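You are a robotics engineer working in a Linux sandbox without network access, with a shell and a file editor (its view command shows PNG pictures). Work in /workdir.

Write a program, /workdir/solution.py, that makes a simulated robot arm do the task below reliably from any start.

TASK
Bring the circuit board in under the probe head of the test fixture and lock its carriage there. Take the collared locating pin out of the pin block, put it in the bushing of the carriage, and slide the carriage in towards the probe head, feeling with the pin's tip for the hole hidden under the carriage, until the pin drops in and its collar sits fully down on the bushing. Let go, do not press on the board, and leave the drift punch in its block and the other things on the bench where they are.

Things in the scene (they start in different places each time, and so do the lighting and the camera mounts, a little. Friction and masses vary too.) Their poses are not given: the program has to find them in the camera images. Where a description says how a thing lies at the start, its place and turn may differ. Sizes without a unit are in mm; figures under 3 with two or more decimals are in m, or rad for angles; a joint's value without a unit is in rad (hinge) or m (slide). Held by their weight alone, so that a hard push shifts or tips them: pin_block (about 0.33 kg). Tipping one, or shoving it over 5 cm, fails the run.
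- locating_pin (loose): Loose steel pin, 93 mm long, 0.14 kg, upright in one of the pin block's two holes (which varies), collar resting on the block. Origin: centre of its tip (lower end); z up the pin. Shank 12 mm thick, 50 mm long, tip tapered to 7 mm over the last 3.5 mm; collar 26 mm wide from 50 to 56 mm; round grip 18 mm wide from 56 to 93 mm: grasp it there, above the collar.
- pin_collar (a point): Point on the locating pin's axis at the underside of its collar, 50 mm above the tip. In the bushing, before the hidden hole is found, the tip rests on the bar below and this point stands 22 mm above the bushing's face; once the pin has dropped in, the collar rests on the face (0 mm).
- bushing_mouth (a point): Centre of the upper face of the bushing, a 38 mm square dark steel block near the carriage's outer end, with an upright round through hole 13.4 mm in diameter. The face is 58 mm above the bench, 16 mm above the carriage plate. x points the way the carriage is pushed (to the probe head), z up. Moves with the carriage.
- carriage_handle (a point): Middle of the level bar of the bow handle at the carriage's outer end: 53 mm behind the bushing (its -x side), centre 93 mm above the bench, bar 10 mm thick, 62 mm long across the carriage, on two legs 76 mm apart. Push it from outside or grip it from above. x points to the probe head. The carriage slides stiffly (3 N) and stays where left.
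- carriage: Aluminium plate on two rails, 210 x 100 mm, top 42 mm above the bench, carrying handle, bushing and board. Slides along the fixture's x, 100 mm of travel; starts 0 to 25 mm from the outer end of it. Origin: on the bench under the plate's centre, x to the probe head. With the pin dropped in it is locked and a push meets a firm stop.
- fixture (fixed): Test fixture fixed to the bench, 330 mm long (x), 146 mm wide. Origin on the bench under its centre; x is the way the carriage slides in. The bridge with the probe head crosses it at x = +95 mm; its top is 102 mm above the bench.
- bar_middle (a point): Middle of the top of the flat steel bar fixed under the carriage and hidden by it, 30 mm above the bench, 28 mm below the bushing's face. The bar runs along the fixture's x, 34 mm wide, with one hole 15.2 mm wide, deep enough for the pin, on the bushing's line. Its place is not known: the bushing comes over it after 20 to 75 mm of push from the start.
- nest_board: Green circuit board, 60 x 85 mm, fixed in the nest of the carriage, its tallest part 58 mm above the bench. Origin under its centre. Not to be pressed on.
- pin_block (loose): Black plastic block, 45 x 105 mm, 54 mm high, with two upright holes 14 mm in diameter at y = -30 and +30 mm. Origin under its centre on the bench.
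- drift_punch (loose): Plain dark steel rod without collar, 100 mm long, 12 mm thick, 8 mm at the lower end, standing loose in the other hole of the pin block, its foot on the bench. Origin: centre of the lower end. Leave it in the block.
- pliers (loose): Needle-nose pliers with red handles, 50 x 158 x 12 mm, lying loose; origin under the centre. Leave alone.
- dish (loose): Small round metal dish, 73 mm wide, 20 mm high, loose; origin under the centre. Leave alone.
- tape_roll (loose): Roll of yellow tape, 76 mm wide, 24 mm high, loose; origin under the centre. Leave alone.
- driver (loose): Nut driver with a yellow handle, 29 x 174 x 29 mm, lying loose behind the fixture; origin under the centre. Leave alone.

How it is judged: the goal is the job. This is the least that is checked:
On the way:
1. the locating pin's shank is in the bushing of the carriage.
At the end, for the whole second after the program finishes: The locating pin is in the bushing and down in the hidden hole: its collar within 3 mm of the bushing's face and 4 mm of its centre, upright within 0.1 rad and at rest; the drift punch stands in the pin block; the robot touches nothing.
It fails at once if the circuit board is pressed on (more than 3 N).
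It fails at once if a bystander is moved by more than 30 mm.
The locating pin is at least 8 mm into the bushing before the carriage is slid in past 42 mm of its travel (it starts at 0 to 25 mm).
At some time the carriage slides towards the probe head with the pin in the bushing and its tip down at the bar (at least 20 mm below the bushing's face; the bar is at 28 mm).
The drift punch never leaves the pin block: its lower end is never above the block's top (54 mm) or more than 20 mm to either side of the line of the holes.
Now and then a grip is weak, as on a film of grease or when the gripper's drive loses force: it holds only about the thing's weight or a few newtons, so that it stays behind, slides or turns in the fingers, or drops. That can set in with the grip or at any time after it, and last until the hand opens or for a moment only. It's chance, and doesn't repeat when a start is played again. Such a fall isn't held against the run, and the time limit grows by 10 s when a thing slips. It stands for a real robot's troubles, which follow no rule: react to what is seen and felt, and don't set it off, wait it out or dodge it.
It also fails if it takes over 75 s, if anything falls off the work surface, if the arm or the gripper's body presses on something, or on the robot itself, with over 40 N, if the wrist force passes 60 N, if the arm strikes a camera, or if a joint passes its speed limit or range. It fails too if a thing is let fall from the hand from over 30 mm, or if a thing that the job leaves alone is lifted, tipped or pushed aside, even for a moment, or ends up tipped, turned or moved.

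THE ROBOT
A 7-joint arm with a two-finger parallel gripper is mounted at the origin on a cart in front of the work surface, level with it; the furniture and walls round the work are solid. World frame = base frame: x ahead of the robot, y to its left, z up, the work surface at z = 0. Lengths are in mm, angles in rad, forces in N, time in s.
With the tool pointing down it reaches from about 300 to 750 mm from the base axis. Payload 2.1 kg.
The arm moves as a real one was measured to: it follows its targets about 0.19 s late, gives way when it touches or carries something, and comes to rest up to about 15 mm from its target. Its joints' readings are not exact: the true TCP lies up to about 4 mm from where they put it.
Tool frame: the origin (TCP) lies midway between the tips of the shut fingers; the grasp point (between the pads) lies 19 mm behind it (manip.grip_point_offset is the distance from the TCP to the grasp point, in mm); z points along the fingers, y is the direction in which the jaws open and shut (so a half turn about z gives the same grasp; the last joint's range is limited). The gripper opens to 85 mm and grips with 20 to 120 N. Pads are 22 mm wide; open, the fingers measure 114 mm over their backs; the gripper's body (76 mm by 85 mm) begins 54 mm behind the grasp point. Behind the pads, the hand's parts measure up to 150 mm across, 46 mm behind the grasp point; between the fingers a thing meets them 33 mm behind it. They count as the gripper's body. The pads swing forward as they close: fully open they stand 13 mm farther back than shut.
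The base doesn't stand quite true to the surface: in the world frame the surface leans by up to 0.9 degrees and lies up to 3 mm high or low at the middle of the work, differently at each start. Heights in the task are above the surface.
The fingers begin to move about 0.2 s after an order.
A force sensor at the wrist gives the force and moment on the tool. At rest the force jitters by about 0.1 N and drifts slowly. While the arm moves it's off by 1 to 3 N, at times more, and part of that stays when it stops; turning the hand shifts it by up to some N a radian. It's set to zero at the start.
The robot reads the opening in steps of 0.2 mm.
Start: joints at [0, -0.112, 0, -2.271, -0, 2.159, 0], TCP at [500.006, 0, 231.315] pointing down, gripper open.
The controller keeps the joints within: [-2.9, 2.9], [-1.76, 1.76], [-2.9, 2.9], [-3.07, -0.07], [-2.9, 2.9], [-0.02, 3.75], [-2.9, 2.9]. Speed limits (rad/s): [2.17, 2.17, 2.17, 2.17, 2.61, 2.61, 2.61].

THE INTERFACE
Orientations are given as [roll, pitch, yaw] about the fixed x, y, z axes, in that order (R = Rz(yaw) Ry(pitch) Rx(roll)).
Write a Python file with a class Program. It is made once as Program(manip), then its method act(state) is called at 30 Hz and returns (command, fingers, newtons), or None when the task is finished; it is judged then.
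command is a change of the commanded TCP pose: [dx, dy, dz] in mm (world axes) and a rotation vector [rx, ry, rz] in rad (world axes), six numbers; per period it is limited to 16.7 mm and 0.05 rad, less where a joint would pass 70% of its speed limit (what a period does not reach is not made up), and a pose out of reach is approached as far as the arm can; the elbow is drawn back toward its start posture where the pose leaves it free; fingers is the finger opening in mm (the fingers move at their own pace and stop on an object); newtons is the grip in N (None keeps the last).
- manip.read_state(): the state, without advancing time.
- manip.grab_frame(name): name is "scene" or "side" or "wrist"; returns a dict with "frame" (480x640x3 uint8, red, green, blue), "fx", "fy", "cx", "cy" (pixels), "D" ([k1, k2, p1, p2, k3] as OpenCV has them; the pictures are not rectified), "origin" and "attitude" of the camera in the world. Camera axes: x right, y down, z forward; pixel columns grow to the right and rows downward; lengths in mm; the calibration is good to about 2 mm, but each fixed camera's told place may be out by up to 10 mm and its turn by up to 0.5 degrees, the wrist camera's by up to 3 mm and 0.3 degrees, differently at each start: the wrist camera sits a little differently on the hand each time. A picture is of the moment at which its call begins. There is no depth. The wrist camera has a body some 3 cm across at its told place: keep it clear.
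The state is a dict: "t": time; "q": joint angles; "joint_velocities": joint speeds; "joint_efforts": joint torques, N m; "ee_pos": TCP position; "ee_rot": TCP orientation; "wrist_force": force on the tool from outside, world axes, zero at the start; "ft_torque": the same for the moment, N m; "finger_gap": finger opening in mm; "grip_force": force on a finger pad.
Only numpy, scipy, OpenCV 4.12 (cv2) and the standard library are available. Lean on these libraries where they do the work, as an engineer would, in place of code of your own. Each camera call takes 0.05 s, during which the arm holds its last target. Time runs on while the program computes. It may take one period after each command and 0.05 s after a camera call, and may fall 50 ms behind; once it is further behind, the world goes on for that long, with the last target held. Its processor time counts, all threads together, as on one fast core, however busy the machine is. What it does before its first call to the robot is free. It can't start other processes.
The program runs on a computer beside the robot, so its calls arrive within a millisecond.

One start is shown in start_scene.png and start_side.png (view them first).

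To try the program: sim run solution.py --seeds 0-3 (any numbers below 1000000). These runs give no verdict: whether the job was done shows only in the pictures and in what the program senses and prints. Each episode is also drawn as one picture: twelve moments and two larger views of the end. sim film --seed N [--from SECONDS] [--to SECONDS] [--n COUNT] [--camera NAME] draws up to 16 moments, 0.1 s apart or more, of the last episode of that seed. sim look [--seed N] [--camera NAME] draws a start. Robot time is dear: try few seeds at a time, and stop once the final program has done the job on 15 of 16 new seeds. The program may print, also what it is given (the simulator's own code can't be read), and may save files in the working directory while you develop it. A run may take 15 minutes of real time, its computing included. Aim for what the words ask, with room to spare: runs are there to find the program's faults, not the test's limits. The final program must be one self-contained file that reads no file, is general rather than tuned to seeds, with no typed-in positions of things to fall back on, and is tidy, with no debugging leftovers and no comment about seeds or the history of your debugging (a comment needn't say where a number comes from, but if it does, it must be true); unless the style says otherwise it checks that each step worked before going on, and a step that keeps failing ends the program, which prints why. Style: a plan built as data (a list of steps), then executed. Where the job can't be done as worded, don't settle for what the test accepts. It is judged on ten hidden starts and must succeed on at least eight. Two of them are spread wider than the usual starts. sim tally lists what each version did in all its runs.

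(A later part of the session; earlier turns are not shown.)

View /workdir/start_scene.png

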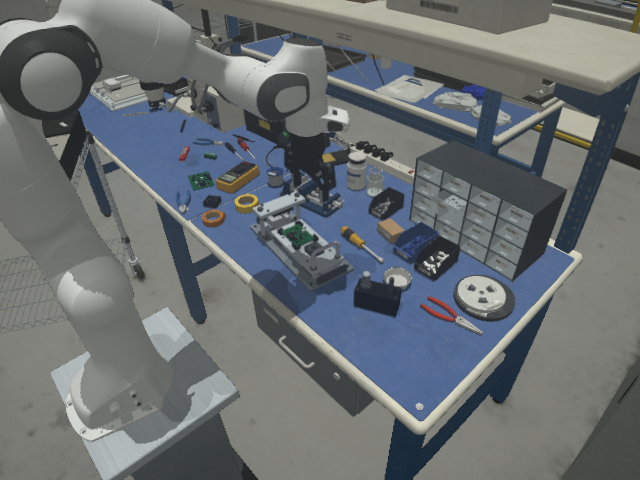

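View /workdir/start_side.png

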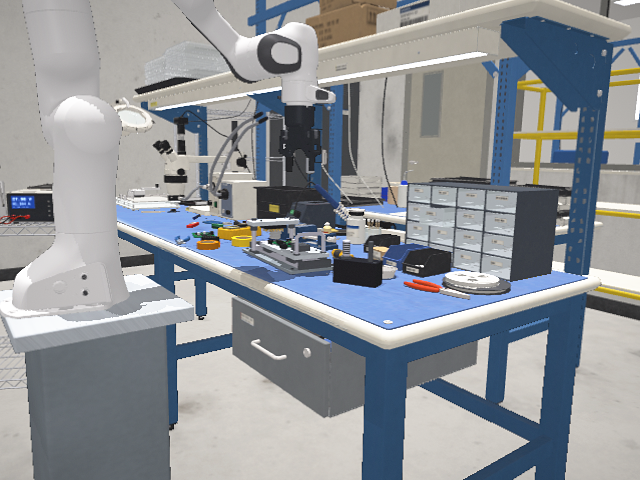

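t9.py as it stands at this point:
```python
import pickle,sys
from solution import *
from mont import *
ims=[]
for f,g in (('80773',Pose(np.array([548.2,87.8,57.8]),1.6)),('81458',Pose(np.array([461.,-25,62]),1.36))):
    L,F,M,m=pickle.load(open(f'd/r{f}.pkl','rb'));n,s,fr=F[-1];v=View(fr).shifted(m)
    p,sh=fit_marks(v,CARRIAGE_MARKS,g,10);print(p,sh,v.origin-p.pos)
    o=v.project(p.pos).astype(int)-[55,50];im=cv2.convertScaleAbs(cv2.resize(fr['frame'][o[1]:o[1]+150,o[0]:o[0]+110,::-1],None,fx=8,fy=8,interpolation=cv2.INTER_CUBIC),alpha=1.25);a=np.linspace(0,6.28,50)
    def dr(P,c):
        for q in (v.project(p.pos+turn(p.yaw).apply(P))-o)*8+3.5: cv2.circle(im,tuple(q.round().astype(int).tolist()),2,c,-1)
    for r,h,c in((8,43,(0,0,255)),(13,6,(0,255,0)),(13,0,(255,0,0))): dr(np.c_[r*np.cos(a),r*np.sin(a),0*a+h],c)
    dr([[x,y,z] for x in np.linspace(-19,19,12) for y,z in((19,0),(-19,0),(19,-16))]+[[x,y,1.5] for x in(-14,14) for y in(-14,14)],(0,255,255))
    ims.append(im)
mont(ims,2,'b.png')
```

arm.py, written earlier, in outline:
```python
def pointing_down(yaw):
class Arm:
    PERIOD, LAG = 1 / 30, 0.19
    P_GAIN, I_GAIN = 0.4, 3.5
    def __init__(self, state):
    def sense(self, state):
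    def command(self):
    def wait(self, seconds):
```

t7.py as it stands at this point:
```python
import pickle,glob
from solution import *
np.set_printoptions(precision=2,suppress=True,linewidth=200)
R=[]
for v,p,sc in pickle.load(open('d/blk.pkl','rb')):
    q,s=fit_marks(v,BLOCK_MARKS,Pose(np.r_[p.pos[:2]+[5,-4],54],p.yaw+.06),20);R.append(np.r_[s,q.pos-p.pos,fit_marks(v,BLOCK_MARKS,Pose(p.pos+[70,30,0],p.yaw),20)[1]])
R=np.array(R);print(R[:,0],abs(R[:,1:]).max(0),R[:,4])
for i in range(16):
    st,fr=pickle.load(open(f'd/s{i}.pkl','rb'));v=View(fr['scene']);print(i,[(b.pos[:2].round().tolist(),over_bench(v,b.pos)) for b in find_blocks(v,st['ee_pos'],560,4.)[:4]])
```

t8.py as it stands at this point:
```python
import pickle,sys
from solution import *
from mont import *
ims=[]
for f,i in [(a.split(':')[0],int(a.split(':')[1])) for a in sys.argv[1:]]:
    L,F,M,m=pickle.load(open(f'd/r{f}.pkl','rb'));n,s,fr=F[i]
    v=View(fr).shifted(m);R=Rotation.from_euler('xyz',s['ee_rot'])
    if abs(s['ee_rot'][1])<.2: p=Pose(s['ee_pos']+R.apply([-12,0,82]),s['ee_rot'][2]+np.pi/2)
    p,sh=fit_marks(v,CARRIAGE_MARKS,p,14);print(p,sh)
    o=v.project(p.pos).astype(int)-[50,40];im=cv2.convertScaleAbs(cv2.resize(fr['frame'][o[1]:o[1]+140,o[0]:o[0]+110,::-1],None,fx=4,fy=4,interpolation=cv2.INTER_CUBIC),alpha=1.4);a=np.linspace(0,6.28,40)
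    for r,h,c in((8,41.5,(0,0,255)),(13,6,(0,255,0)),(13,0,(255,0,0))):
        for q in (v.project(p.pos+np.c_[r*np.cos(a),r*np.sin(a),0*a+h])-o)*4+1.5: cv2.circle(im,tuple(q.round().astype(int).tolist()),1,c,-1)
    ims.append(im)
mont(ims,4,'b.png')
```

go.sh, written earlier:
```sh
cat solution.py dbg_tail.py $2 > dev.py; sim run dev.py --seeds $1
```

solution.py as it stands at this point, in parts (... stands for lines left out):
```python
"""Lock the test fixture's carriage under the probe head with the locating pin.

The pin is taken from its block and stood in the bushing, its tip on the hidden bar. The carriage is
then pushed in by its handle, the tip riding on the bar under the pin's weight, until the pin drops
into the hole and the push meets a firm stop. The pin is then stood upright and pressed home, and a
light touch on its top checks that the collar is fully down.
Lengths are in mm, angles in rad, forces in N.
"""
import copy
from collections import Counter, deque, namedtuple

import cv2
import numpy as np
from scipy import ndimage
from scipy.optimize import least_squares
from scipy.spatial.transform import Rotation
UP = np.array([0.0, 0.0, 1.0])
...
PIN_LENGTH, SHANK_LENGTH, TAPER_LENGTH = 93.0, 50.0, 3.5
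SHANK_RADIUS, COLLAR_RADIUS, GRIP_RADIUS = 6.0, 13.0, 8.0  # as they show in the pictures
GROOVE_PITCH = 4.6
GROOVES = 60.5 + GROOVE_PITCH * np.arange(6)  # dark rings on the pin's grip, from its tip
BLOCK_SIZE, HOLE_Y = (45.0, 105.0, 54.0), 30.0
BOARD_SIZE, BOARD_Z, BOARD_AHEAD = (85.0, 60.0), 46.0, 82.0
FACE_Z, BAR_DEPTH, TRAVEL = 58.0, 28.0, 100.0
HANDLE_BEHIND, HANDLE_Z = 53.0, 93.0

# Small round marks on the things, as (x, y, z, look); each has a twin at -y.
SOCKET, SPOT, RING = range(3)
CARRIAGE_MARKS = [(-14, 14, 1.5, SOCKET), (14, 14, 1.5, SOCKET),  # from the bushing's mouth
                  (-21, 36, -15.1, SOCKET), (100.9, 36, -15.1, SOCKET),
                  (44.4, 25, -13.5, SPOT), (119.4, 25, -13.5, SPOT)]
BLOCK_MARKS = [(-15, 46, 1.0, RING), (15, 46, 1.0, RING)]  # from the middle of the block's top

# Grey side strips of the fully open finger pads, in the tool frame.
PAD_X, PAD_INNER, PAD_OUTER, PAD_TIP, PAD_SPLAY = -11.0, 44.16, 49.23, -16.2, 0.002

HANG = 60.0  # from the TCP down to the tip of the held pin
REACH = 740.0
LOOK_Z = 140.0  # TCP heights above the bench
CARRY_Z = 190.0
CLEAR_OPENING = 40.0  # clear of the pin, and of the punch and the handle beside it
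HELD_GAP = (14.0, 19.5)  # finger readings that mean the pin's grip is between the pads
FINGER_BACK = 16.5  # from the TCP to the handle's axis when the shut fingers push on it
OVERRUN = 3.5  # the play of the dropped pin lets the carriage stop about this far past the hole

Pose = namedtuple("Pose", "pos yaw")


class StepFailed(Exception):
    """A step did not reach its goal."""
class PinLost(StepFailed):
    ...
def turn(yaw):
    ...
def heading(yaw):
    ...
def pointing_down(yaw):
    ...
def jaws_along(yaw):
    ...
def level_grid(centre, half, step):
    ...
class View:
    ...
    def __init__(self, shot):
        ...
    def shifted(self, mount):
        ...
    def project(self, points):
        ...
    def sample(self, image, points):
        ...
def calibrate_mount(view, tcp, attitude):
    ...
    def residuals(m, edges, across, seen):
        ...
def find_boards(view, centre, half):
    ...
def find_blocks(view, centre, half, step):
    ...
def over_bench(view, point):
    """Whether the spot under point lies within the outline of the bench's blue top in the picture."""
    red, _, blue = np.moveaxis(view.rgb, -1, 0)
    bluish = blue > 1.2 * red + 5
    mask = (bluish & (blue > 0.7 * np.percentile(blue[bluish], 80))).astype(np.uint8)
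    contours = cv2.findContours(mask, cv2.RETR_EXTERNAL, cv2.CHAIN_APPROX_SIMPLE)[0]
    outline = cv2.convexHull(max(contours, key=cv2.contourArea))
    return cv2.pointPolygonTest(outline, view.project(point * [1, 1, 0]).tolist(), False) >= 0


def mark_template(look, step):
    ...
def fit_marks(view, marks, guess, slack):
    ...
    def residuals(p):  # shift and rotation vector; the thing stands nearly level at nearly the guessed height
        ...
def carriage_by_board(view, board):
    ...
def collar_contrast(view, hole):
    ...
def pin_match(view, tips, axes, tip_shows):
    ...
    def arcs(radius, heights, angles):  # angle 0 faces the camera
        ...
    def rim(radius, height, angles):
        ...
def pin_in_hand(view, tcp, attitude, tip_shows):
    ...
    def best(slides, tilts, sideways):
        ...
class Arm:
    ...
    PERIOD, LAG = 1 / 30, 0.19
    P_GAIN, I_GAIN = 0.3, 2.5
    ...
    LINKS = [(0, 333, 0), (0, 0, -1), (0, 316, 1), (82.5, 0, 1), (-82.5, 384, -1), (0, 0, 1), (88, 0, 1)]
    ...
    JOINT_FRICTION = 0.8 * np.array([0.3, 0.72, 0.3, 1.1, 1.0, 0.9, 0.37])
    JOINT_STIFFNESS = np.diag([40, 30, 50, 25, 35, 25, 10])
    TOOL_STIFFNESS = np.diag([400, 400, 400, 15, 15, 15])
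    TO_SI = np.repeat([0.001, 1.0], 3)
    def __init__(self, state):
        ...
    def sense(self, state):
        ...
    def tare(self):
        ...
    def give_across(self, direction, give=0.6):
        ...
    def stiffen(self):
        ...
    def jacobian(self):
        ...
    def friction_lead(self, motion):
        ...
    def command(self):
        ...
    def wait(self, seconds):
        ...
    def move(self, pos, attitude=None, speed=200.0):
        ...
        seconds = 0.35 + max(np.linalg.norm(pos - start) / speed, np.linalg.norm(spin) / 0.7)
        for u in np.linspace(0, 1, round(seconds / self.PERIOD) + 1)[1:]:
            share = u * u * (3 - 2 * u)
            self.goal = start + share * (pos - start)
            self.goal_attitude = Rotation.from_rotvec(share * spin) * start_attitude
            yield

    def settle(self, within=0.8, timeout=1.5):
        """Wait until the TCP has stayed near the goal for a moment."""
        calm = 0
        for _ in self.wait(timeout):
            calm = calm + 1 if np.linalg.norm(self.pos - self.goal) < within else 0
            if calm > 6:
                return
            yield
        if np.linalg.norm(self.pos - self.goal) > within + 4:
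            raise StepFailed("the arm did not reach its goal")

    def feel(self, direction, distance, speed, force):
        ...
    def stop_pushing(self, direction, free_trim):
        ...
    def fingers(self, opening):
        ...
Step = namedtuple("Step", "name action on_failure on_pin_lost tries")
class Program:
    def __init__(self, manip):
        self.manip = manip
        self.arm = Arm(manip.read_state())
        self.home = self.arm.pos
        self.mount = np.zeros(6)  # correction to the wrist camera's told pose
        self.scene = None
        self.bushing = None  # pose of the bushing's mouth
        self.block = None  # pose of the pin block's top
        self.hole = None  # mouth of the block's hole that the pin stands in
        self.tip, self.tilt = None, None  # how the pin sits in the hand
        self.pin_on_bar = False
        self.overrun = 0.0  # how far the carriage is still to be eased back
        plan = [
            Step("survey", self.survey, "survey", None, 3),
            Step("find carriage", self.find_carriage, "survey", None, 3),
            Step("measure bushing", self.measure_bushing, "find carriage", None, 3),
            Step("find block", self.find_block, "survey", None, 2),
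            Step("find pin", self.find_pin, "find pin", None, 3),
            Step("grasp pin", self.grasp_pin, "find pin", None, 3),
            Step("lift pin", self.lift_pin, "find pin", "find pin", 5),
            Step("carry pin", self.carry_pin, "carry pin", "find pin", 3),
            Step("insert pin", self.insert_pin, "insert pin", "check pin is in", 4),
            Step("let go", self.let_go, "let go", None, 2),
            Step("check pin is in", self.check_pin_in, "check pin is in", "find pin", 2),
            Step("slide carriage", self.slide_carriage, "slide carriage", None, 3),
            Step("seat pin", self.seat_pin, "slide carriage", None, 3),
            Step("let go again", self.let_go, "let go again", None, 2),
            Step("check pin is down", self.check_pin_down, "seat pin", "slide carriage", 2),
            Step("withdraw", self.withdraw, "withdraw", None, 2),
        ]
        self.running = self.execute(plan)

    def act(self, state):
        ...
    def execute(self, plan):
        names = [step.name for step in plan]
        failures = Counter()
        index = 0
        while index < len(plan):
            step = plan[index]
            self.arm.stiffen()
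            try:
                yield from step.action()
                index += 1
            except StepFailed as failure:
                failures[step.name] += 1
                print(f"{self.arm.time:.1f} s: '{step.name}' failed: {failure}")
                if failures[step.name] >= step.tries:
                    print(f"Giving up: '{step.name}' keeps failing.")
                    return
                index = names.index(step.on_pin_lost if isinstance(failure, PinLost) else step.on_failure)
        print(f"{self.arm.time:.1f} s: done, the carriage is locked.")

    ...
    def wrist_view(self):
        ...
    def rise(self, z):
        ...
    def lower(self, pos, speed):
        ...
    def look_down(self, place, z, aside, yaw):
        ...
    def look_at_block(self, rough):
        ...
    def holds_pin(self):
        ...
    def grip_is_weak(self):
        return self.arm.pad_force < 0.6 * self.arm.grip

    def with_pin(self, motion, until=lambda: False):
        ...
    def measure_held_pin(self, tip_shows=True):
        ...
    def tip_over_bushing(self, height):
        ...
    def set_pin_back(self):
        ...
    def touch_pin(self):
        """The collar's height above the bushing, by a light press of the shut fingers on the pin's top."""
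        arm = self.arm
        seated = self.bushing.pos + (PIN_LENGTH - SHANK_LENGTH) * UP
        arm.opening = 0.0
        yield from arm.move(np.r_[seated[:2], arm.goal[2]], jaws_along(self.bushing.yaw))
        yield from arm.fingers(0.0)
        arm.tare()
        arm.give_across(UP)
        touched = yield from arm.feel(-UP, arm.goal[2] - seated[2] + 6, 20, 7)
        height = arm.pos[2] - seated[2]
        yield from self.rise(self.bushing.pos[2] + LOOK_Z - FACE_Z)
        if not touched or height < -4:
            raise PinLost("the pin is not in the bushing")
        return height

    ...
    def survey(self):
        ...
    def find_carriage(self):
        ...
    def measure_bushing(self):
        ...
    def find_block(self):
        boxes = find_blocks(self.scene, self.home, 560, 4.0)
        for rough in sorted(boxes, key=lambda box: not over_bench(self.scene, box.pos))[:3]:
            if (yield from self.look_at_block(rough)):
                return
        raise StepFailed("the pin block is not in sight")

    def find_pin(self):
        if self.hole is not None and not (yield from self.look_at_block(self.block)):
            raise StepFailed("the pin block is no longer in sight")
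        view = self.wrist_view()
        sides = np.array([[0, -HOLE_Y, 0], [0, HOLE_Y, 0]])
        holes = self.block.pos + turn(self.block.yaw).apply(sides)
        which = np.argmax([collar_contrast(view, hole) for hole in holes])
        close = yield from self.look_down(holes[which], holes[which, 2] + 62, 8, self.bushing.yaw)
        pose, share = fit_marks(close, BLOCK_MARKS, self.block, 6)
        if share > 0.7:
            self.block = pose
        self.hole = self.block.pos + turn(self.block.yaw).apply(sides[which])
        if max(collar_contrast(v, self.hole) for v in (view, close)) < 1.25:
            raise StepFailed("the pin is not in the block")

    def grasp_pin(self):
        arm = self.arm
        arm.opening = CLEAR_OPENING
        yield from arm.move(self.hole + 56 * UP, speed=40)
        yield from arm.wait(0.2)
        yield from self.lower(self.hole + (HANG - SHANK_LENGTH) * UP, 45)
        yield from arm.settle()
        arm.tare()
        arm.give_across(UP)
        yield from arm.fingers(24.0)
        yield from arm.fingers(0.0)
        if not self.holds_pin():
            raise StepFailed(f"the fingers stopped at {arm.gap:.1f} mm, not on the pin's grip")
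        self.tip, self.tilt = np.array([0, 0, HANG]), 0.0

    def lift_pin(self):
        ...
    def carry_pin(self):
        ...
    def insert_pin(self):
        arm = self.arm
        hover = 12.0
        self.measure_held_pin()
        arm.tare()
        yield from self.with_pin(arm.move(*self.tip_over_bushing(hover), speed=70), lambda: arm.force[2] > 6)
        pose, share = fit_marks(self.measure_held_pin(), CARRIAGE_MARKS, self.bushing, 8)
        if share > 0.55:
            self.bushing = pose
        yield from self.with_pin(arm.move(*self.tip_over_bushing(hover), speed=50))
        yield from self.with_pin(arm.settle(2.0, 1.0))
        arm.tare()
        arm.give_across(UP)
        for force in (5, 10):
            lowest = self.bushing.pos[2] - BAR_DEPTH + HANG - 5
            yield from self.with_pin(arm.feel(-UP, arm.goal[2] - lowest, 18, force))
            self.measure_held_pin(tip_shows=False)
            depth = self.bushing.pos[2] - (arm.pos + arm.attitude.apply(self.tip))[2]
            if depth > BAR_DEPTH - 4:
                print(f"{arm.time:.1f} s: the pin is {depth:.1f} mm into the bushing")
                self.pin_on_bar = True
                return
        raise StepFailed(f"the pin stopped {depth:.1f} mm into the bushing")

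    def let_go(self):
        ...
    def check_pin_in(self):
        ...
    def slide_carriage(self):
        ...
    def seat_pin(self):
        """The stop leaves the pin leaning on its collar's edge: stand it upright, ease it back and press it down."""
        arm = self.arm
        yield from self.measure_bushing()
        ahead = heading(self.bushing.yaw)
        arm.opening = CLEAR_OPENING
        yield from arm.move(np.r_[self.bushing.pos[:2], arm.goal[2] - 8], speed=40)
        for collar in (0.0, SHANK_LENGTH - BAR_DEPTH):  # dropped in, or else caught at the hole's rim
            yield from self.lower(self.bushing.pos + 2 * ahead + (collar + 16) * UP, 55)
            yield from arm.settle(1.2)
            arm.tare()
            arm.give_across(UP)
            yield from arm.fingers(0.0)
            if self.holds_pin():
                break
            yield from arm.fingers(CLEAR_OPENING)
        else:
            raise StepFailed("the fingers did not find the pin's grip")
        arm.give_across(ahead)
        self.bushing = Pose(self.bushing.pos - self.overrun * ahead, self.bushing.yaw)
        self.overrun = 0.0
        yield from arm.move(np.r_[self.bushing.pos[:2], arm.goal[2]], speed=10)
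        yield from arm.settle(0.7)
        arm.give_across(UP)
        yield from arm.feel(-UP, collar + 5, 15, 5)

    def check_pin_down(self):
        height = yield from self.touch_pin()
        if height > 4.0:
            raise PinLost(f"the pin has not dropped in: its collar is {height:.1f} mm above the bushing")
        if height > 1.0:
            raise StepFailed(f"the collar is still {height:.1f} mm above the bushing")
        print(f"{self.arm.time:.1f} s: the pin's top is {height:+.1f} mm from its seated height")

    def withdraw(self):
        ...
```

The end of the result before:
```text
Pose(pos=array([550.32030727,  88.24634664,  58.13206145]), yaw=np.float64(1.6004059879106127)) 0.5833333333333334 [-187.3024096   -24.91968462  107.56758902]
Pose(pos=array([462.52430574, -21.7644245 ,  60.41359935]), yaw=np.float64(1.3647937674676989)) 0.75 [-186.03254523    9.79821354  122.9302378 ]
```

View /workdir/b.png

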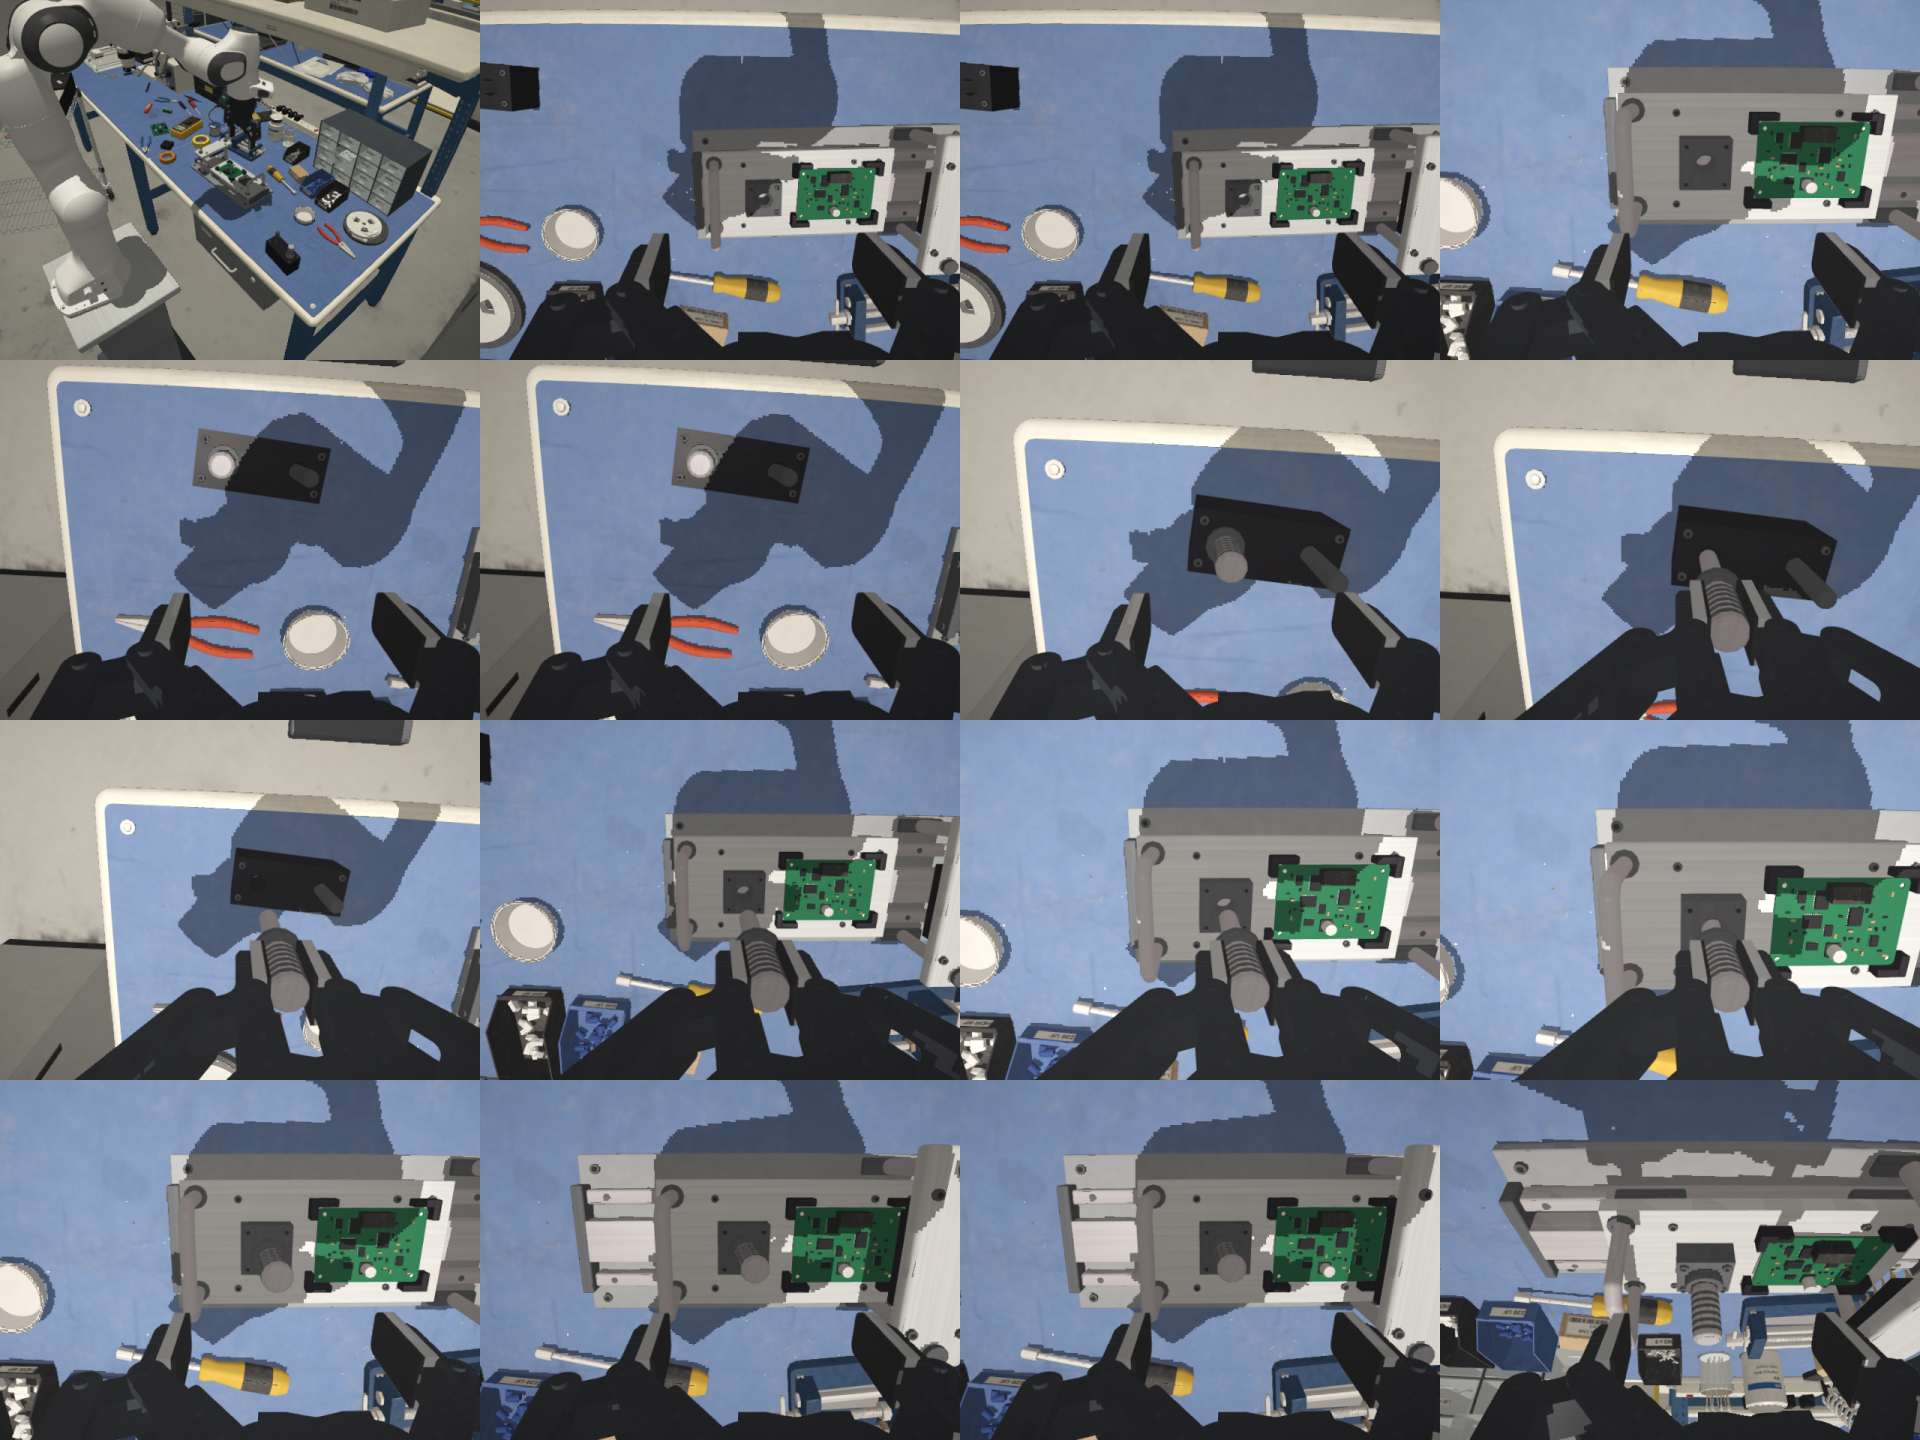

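```bash
cd /workdir; python3 t9.py
```

View /workdir/b.png

```text
Pose(pos=array([550.32030727,  88.24634664,  58.13206145]), yaw=np.float64(1.6004059879106127)) 0.5833333333333334 [-187.3024096   -24.91968462  107.56758902]
Pose(pos=array([462.52430574, -21.7644245 ,  60.41359935]), yaw=np.float64(1.3647937674676989)) 0.75 [-186.03254523    9.79821354  122.9302378 ]
```

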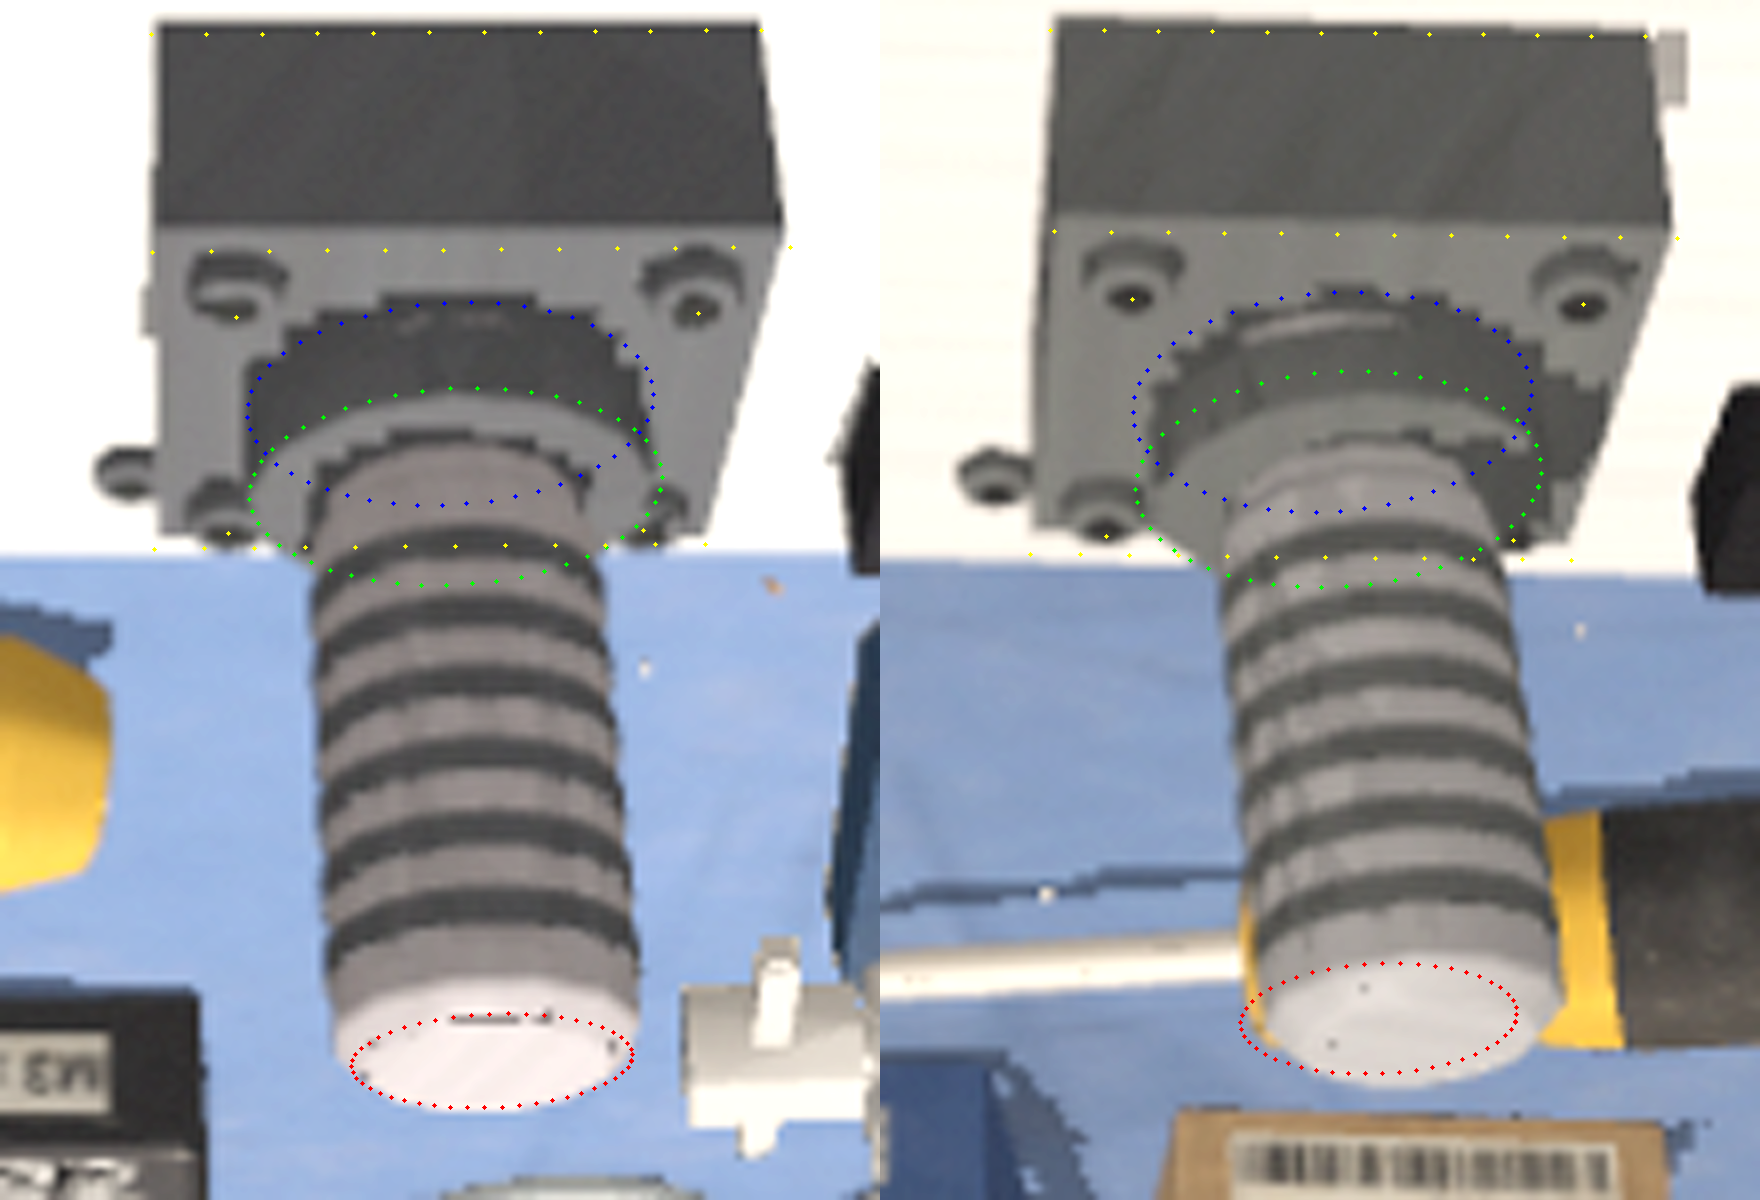

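```bash
cd /workdir; cat > hook_face.py <<'E'
_Q=Program
class Program(_Q):
    def seat_pin(s):
        yield from super().seat_pin()
        a=s.arm;h=heading(s.bushing.yaw);n=np.cross(UP,h);p0=a.pos.copy()
        def rep(t): print(t,'along %.2f across %.2f dz %.2f'%((a.pos-p0)@h,(a.pos-p0)@n,a.pos[2]-p0[2]),a.force)
        def press(f):
            a.give_across(UP);yield from a.feel(-UP,6,15,f);rep('press')
        yield from press(22)
        def load(m):
            for _ in m:
                a.trim[2]+=.04*(a.force[2]-6);a.goal=np.r_[a.goal[:2],a.pos[2]];yield
        for d in(-1.5*h,-3*h,-4.5*h,-6*h,-2*h,-2*h+1.5*n,-2*h-1.5*n,2*h):
            a.stiffen();yield from load(a.move(p0+d));yield from load(a.wait(1.3));rep('sweep')
    def check_pin_down(s):
        print('seated',(yield from s.touch_pin()))
E
sh go.sh 11 hook_face.py
```

```text
seed 11: ran (66.21 s, 0.24 s of it while the program computed)
  peaks (forces smoothed over 0.04 s; joint_speed as a share of its limit): {'wrist_N': 22.52, 'joint_speed': 0.21}
  printed:
    21.0 s: the pin is 28.9 mm into the bushing
    32.8 s: firm stop after 71.9 mm
    press along 0.15 across 0.08 dz -0.56 [-1.51  1.42 22.2 ]
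    sweep along -0.30 across 0.69 dz 0.02 [3.11 3.39 3.06]
    sweep along -0.86 across 0.47 dz -0.03 [3.09 7.52 4.36]
    sweep along -1.72 across 0.31 dz -0.03 [ 4.34 13.77  3.59]
    sweep along -1.98 across 0.26 dz -0.12 [ 4.66 15.08  6.21]
    sweep along -1.75 across 0.54 dz -0.06 [ 5.39 12.02  3.47]
    sweep along -1.69 across 0.98 dz -0.12 [ 7.24 11.72  2.75]
    sweep along -1.57 across -0.17 dz -0.17 [ 2.33 11.32  9.28]
    sweep along -0.77 across -0.09 dz -0.08 [1.38 6.51 7.01]
    seated 1.450958833024231
    64.9 s: done, the carriage is locked.
    f6:1.00 f6:0.33 f6:1.00 f2:0.00 f2:0.00 f2:0.00 f2:0.00 f2:0.00 f2:1.00 c0.99 c2.17 f2:0.75 c2.18 c2.21 h(0.8 61.5 0.01 0.78) h(0.0 61.5 0.00 0.82) h(-0.0 60.0 0.01 0.75) h(0.0 61.5 0.00 0.79) f6:0.92 h(0.0 61.5 0.00 0.81) f6:0.92 f6:0.75
    KEY 82751 [-2.19 -1.62 -0.36] [-0.91 -3.04 -2.82] survey@0.0 find_carriage@0.1 measure_bushing@0.2 find_block@1.6 find_pin@6.5 grasp_pin@7.7 lift_pin@12.4 carry_pin@15.1 insert_pin@16.3 let_go@21.0 check_pin_is_in@22.3 slide_carriage@22.3 seat_pin@32.8 let_go_again@57.9 check_pin_is_down@59.4 withdraw@63.4
seed 11 drawn, picture: /workdir/pics/film_40_11.png
1 run
```

```bash
cd /workdir; python3 - <<'E'
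s=open('solution.py').read()
def rep(a,b):
    global s
    assert a in s,a
    s=s.replace(a,b)
a=s.index('The pin is taken');b=s.index('Lengths are in mm')
s=s[:a]+'''The pin is taken from its block and stood in the bushing, its tip on the hidden bar. The carriage is
pushed in by its handle, the tip riding on the bar under the pin's weight, until the pin drops into
the hole and the push meets a firm stop. The pin is then stood upright and pressed home, and a light
touch on its top checks that it is as far down as it goes.
'''+s[b:]
rep('(-14, 14, 1.5, SOCKET), (14, 14, 1.5, SOCKET)','(-14, 14, 3.0, SOCKET), (14, 14, 3.0, SOCKET)')
rep('-15.1,','-13.6,');rep('-13.5,','-12.0,');rep('46, 1.0, RING','46, 1.5, RING')
rep('OVERRUN = 3.5','''FINGER_END = 0.9  # how far below the TCP the shut fingers meet a level face
SEATED_GAP = 3.0  # most that is accepted under the collar; pressed home, it stays about 2 mm up
LAST_RETRY = 62.0  # s; later than this there is no time for another try
OVERRUN = 2.5''')
rep('''    outline = cv2.convexHull(max(contours, key=cv2.contourArea))
''','''    largest = max(map(cv2.contourArea, contours))
    outline = cv2.convexHull(np.vstack([c for c in contours if cv2.contourArea(c) > 0.1 * largest]))
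''')
rep('560, 4.0)\n','560, 4.0)[:5]\n');rep("box.pos))[:3]:","box.pos)):")
rep('''                index = names.index(''','''                if self.arm.time > LAST_RETRY:
                    print("Giving up: there is no time for another try.")
                    return
                index = names.index(''')
rep('"carry pin", "find pin", 3','"carry pin", "check pin is in", 3')
rep('0.6 * self.arm.grip','0.85 * self.arm.grip')
rep('seated = self.bushing.pos + (PIN_LENGTH - SHANK_LENGTH) * UP','flush = self.bushing.pos + (PIN_LENGTH - SHANK_LENGTH + FINGER_END) * UP')
s=s.replace('seated[','flush[')
rep('height > 4.0','height > SEATED_GAP + 3');rep('height > 1.0','height > SEATED_GAP')
rep("the pin's top is {height:+.1f} mm from its seated height","the pin is home, its collar {height:.1f} mm above the bushing")
a=s.index('        which = np.argmax');b=s.index('    def grasp_pin')
s=s[:a]+'''        for which in np.argsort([-collar_contrast(view, hole) for hole in holes]):
            close = yield from self.look_down(holes[which], holes[which, 2] + 62, 8, self.bushing.yaw)
            pose, share = fit_marks(close, BLOCK_MARKS, self.block, 6)
            if share > 0.7:
                self.block = pose
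            self.hole = self.block.pos + turn(self.block.yaw).apply(sides[which])
            if max(collar_contrast(v, self.hole) for v in (view, close)) > 1.22:
                return
        raise StepFailed("the pin is not in the block")

'''+s[b:]
rep('''        yield from arm.settle()
''','''        yield from arm.settle(1.0)
''');rep('within=0.8, timeout','within, timeout')
rep('"""The stop leaves the pin leaning on its collar\'s edge: stand it upright, ease it back and press it down."""','"""The stop leaves the pin leaning: stand it upright, ease it back over the hole and press it down."""')
open('solution.py','w').write(s)
E
python3 t7.py | tail -16
cat > hookA.py <<'E'
_Q=Program;_cm=calibrate_mount;_cb=carriage_by_board;_c=Counter()
def calibrate_mount(*a):
    _c['m']+=1
    if _c['m']==1: raise StepFailed('injected')
    return _cm(*a)
def carriage_by_board(*a):
    _c['b']+=1
    return None if _c['b']==1 else _cb(*a)
class Program(_Q):
    def lift_pin(s):  # hold the pin 16 mm higher up without the program knowing
        a=s.arm;yield from a.fingers(28.);yield from a.move(a.goal+16*UP,speed=40);yield from a.settle(1.);yield from a.fingers(0.)
        a.give_across(UP);yield from s.with_pin(a.move(a.goal+44*UP,speed=35));yield from s.rise(CARRY_Z)
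    def withdraw(s): yield from s.measure_bushing()
E
cat > hookB.py <<'E'
_Q=Program
class Program(_Q):
    def insert_pin(s):  # let the pin fall from about 20 mm over the bushing
        a=s.arm
        for _ in super().insert_pin():
            if a.pos[2]<s.bushing.pos[2]+HANG+28: a.opening=24.
            yield
    def withdraw(s): yield from s.measure_bushing()
E
sh go.sh 16 hookA.py; sh go.sh 17 hookB.py
```

```text
0 [([596.0, -352.0], True), ([268.0, -496.0], False), ([616.0, -524.0], False), ([288.0, 372.0], False)]
1 [([616.0, -200.0], True), ([288.0, 356.0], False), ([284.0, -484.0], False), ([256.0, 252.0], False)]
2 [([444.0, -400.0], False), ([260.0, -492.0], False), ([548.0, -524.0], False), ([280.0, 372.0], False)]
3 [([428.0, -276.0], True), ([560.0, -524.0], False), ([276.0, 340.0], False), ([276.0, -488.0], False)]
4 [([524.0, -384.0], True), ([276.0, -484.0], False), ([568.0, -516.0], False), ([280.0, 372.0], False)]
5 [([460.0, -276.0], True), ([280.0, 356.0], False), ([260.0, 292.0], False), ([296.0, -312.0], False)]
6 [([464.0, -328.0], True), ([292.0, 384.0], False), ([264.0, 288.0], False), ([292.0, -476.0], False)]
7 [([476.0, -340.0], True), ([280.0, 368.0], False), ([252.0, 284.0], False), ([536.0, -528.0], False)]
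8 [([456.0, -324.0], True), ([288.0, -484.0], False), ([252.0, 252.0], False), ([292.0, 372.0], False)]
9 [([276.0, -476.0], False), ([600.0, -360.0], True), ([284.0, 392.0], False), ([260.0, 312.0], False)]
10 [([448.0, -344.0], True), ([276.0, -480.0], False), ([504.0, 60.0], True)]
11 [([424.0, -244.0], True), ([264.0, -488.0], False), ([268.0, 356.0], False), ([228.0, 236.0], False)]
12 [([568.0, -412.0], True), ([280.0, -492.0], False), ([260.0, 260.0], False), ([300.0, -312.0], False)]
13 [([504.0, -296.0], True), ([272.0, -488.0], False), ([556.0, -524.0], False), ([288.0, 372.0], False)]
14 [([620.0, -204.0], True)]
15 [([432.0, -356.0], True), ([264.0, -492.0], False), ([288.0, 384.0], False), ([252.0, 276.0], False)]
seed 16: ran (48.87 s, 0.23 s of it while the program computed)
  peaks (forces smoothed over 0.04 s; joint_speed as a share of its limit): {'wrist_N': 12.7, 'joint_speed': 0.2}
  printed:
    0.1 s: 'survey' failed: injected
    22.9 s: the pin is 26.2 mm into the bushing
    32.9 s: firm stop after 33.0 mm
    46.7 s: the pin is home, its collar 1.6 mm above the bushing
    47.5 s: done, the carriage is locked.
    f6:1.00 f6:0.58 f6:1.00 f2:1.00 c0.99 c1.44 f2:0.75 c1.43 c1.58 h(0.8 74.5 0.00 0.84) h(0.8 74.5 0.00 0.66) h(0.4 73.5 0.00 0.80) f6:0.92 h(0.4 73.5 0.00 0.68) f6:0.92 f6:0.92 f6:0.92
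    KEY 83240 [-1.12 -1.69  1.65] [-1.27 -1.6  -1.68] survey@0.0 survey@0.1 find_carriage@1.2 measure_bushing@2.7 find_block@4.0 find_pin@5.8 grasp_pin@7.0 lift_pin@11.2 carry_pin@16.8 insert_pin@18.5 let_go@22.9 check_pin_is_in@24.2 slide_carriage@24.2 seat_pin@32.9 let_go_again@41.4 check_pin_is_down@42.9 withdraw@46.7
seed 16 drawn, picture: /workdir/pics/film_41_16.png
1 run
seed 17: ran (45.22 s, 0.2 s of it while the program computed)
  peaks (forces smoothed over 0.04 s; joint_speed as a share of its limit): {'wrist_N': 12.67, 'joint_speed': 0.35}
  printed:
    15.4 s: 'insert pin' failed: the pin slipped out of the fingers
    29.4 s: firm stop after 53.4 mm
    43.1 s: the pin is home, its collar 1.8 mm above the bushing
    43.9 s: done, the carriage is locked.
    f6:1.00 f6:0.42 f6:1.00 f2:1.00 c1.01 c2.17 f2:0.75 c2.18 c2.22 h(-1.2 58.5 0.00 0.82) h(-0.4 60.0 0.00 0.83) h(-0.4 60.0 0.00 0.85) h(-0.8 59.5 0.00 0.78) f6:0.92 f6:0.92 f6:0.92 f6:0.92 f6:0.92
    KEY 80711 [-1.14  1.43  3.54] [-1.14 -1.34 -3.5 ] survey@0.0 find_carriage@0.1 measure_bushing@0.2 find_block@1.5 find_pin@3.9 grasp_pin@5.1 lift_pin@9.8 carry_pin@12.5 insert_pin@14.1 check_pin_is_in@15.4 slide_carriage@19.9 seat_pin@29.4 let_go_again@37.8 check_pin_is_down@39.3 withdraw@43.1
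seed 17 drawn, picture: /workdir/pics/film_42_17.png
1 run
```

```bash
cd /workdir; sed -i 's/> 0.1 \* largest/> 0.02 * largest/; s/depth > BAR_DEPTH - 4/depth > BAR_DEPTH - 5/' solution.py; python3 t7.py | tail -16 | cut -c1-120; python3 t8.py 83240:-2 83240:-1 80711:-2 80711:-1; awk 'length>120' solution.py; sed -n '1,52p' solution.py
```

View /workdir/b.png

```text
0 [([596.0, -352.0], True), ([268.0, -496.0], False), ([616.0, -524.0], False), ([288.0, 372.0], False)]
1 [([616.0, -200.0], True), ([288.0, 356.0], False), ([284.0, -484.0], False), ([256.0, 252.0], False)]
2 [([444.0, -400.0], True), ([260.0, -492.0], False), ([548.0, -524.0], False), ([280.0, 372.0], False)]
3 [([428.0, -276.0], True), ([560.0, -524.0], False), ([276.0, 340.0], False), ([276.0, -488.0], False)]
4 [([524.0, -384.0], True), ([276.0, -484.0], False), ([568.0, -516.0], False), ([280.0, 372.0], False)]
5 [([460.0, -276.0], True), ([280.0, 356.0], False), ([260.0, 292.0], False), ([296.0, -312.0], False)]
6 [([464.0, -328.0], True), ([292.0, 384.0], False), ([264.0, 288.0], False), ([292.0, -476.0], False)]
7 [([476.0, -340.0], True), ([280.0, 368.0], False), ([252.0, 284.0], False), ([536.0, -528.0], False)]
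8 [([456.0, -324.0], True), ([288.0, -484.0], False), ([252.0, 252.0], False), ([292.0, 372.0], False)]
9 [([276.0, -476.0], False), ([600.0, -360.0], True), ([284.0, 392.0], False), ([260.0, 312.0], False)]
10 [([448.0, -344.0], True), ([276.0, -480.0], False), ([504.0, 60.0], True)]
11 [([424.0, -244.0], True), ([264.0, -488.0], False), ([268.0, 356.0], False), ([228.0, 236.0], False)]
12 [([568.0, -412.0], True), ([280.0, -492.0], False), ([260.0, 260.0], False), ([300.0, -312.0], False)]
13 [([504.0, -296.0], True), ([272.0, -488.0], False), ([556.0, -524.0], False), ([288.0, 372.0], False)]
14 [([620.0, -204.0], True)]
15 [([432.0, -356.0], True), ([264.0, -492.0], False), ([288.0, 384.0], False), ([252.0, 276.0], False)]
Pose(pos=array([527.82034806, -63.17174057,  61.37935251]), yaw=np.float64(1.4709600370319178)) 0.9166666666666666
Pose(pos=array([527.69660757, -65.46797248,  60.85177621]), yaw=np.float64(1.470610819800269)) 0.9166666666666666
Pose(pos=array([470.56745995,  35.756813  ,  59.21415907]), yaw=np.float64(1.4813767108862737)) 0.9166666666666666
Pose(pos=array([470.30509281,  32.75354426,  59.23300724]), yaw=np.float64(1.4821538888796317)) 0.9166666666666666
"""Lock the test fixture's carriage under the probe head with the locating pin.

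The pin is taken from its block and stood in the bushing, its tip on the hidden bar. The carriage is
pushed in by its handle, the tip riding on the bar under the pin's weight, until the pin drops into
the hole and the push meets a firm stop. The pin is then stood upright and pressed home, and a light
touch on its top checks that it is as far down as it goes.
Lengths are in mm, angles in rad, forces in N.
"""
import copy
from collections import Counter, deque, namedtuple

import cv2
import numpy as np
from scipy import ndimage
from scipy.optimize import least_squares
from scipy.spatial.transform import Rotation

UP = np.array([0.0, 0.0, 1.0])

# Sizes of the things.
PIN_LENGTH, SHANK_LENGTH, TAPER_LENGTH = 93.0, 50.0, 3.5
SHANK_RADIUS, COLLAR_RADIUS, GRIP_RADIUS = 6.0, 13.0, 8.0  # as they show in the pictures
GROOVE_PITCH = 4.6
GROOVES = 60.5 + GROOVE_PITCH * np.arange(6)  # dark rings on the pin's grip, from its tip
BLOCK_SIZE, HOLE_Y = (45.0, 105.0, 54.0), 30.0
BOARD_SIZE, BOARD_Z, BOARD_AHEAD = (85.0, 60.0), 46.0, 82.0
FACE_Z, BAR_DEPTH, TRAVEL = 58.0, 28.0, 100.0
HANDLE_BEHIND, HANDLE_Z = 53.0, 93.0

# Small round marks on the things, as (x, y, z, look); each has a twin at -y.
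SOCKET, SPOT, RING = range(3)
CARRIAGE_MARKS = [(-14, 14, 3.0, SOCKET), (14, 14, 3.0, SOCKET),  # from the bushing's mouth
                  (-21, 36, -13.6, SOCKET), (100.9, 36, -13.6, SOCKET),
                  (44.4, 25, -12.0, SPOT), (119.4, 25, -12.0, SPOT)]
BLOCK_MARKS = [(-15, 46, 1.5, RING), (15, 46, 1.5, RING)]  # from the middle of the block's top

# Grey side strips of the fully open finger pads, in the tool frame.
PAD_X, PAD_INNER, PAD_OUTER, PAD_TIP, PAD_SPLAY = -11.0, 44.16, 49.23, -16.2, 0.002

HANG = 60.0  # from the TCP down to the tip of the held pin
REACH = 740.0
LOOK_Z = 140.0  # TCP heights above the bench
CARRY_Z = 190.0
CLEAR_OPENING = 40.0  # clear of the pin, and of the punch and the handle beside it
HELD_GAP = (14.0, 19.5)  # finger readings that mean the pin's grip is between the pads
FINGER_BACK = 16.5  # from the TCP to the handle's axis when the shut fingers push on it
FINGER_END = 0.9  # how far below the TCP the shut fingers meet a level face
SEATED_GAP = 3.0  # most that is accepted under the collar; pressed home, it stays about 2 mm up
LAST_RETRY = 62.0  # s; later than this there is no time for another try
OVERRUN = 2.5  # the play of the dropped pin lets the carriage stop about this far past the hole

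Pose = namedtuple("Pose", "pos yaw")
```

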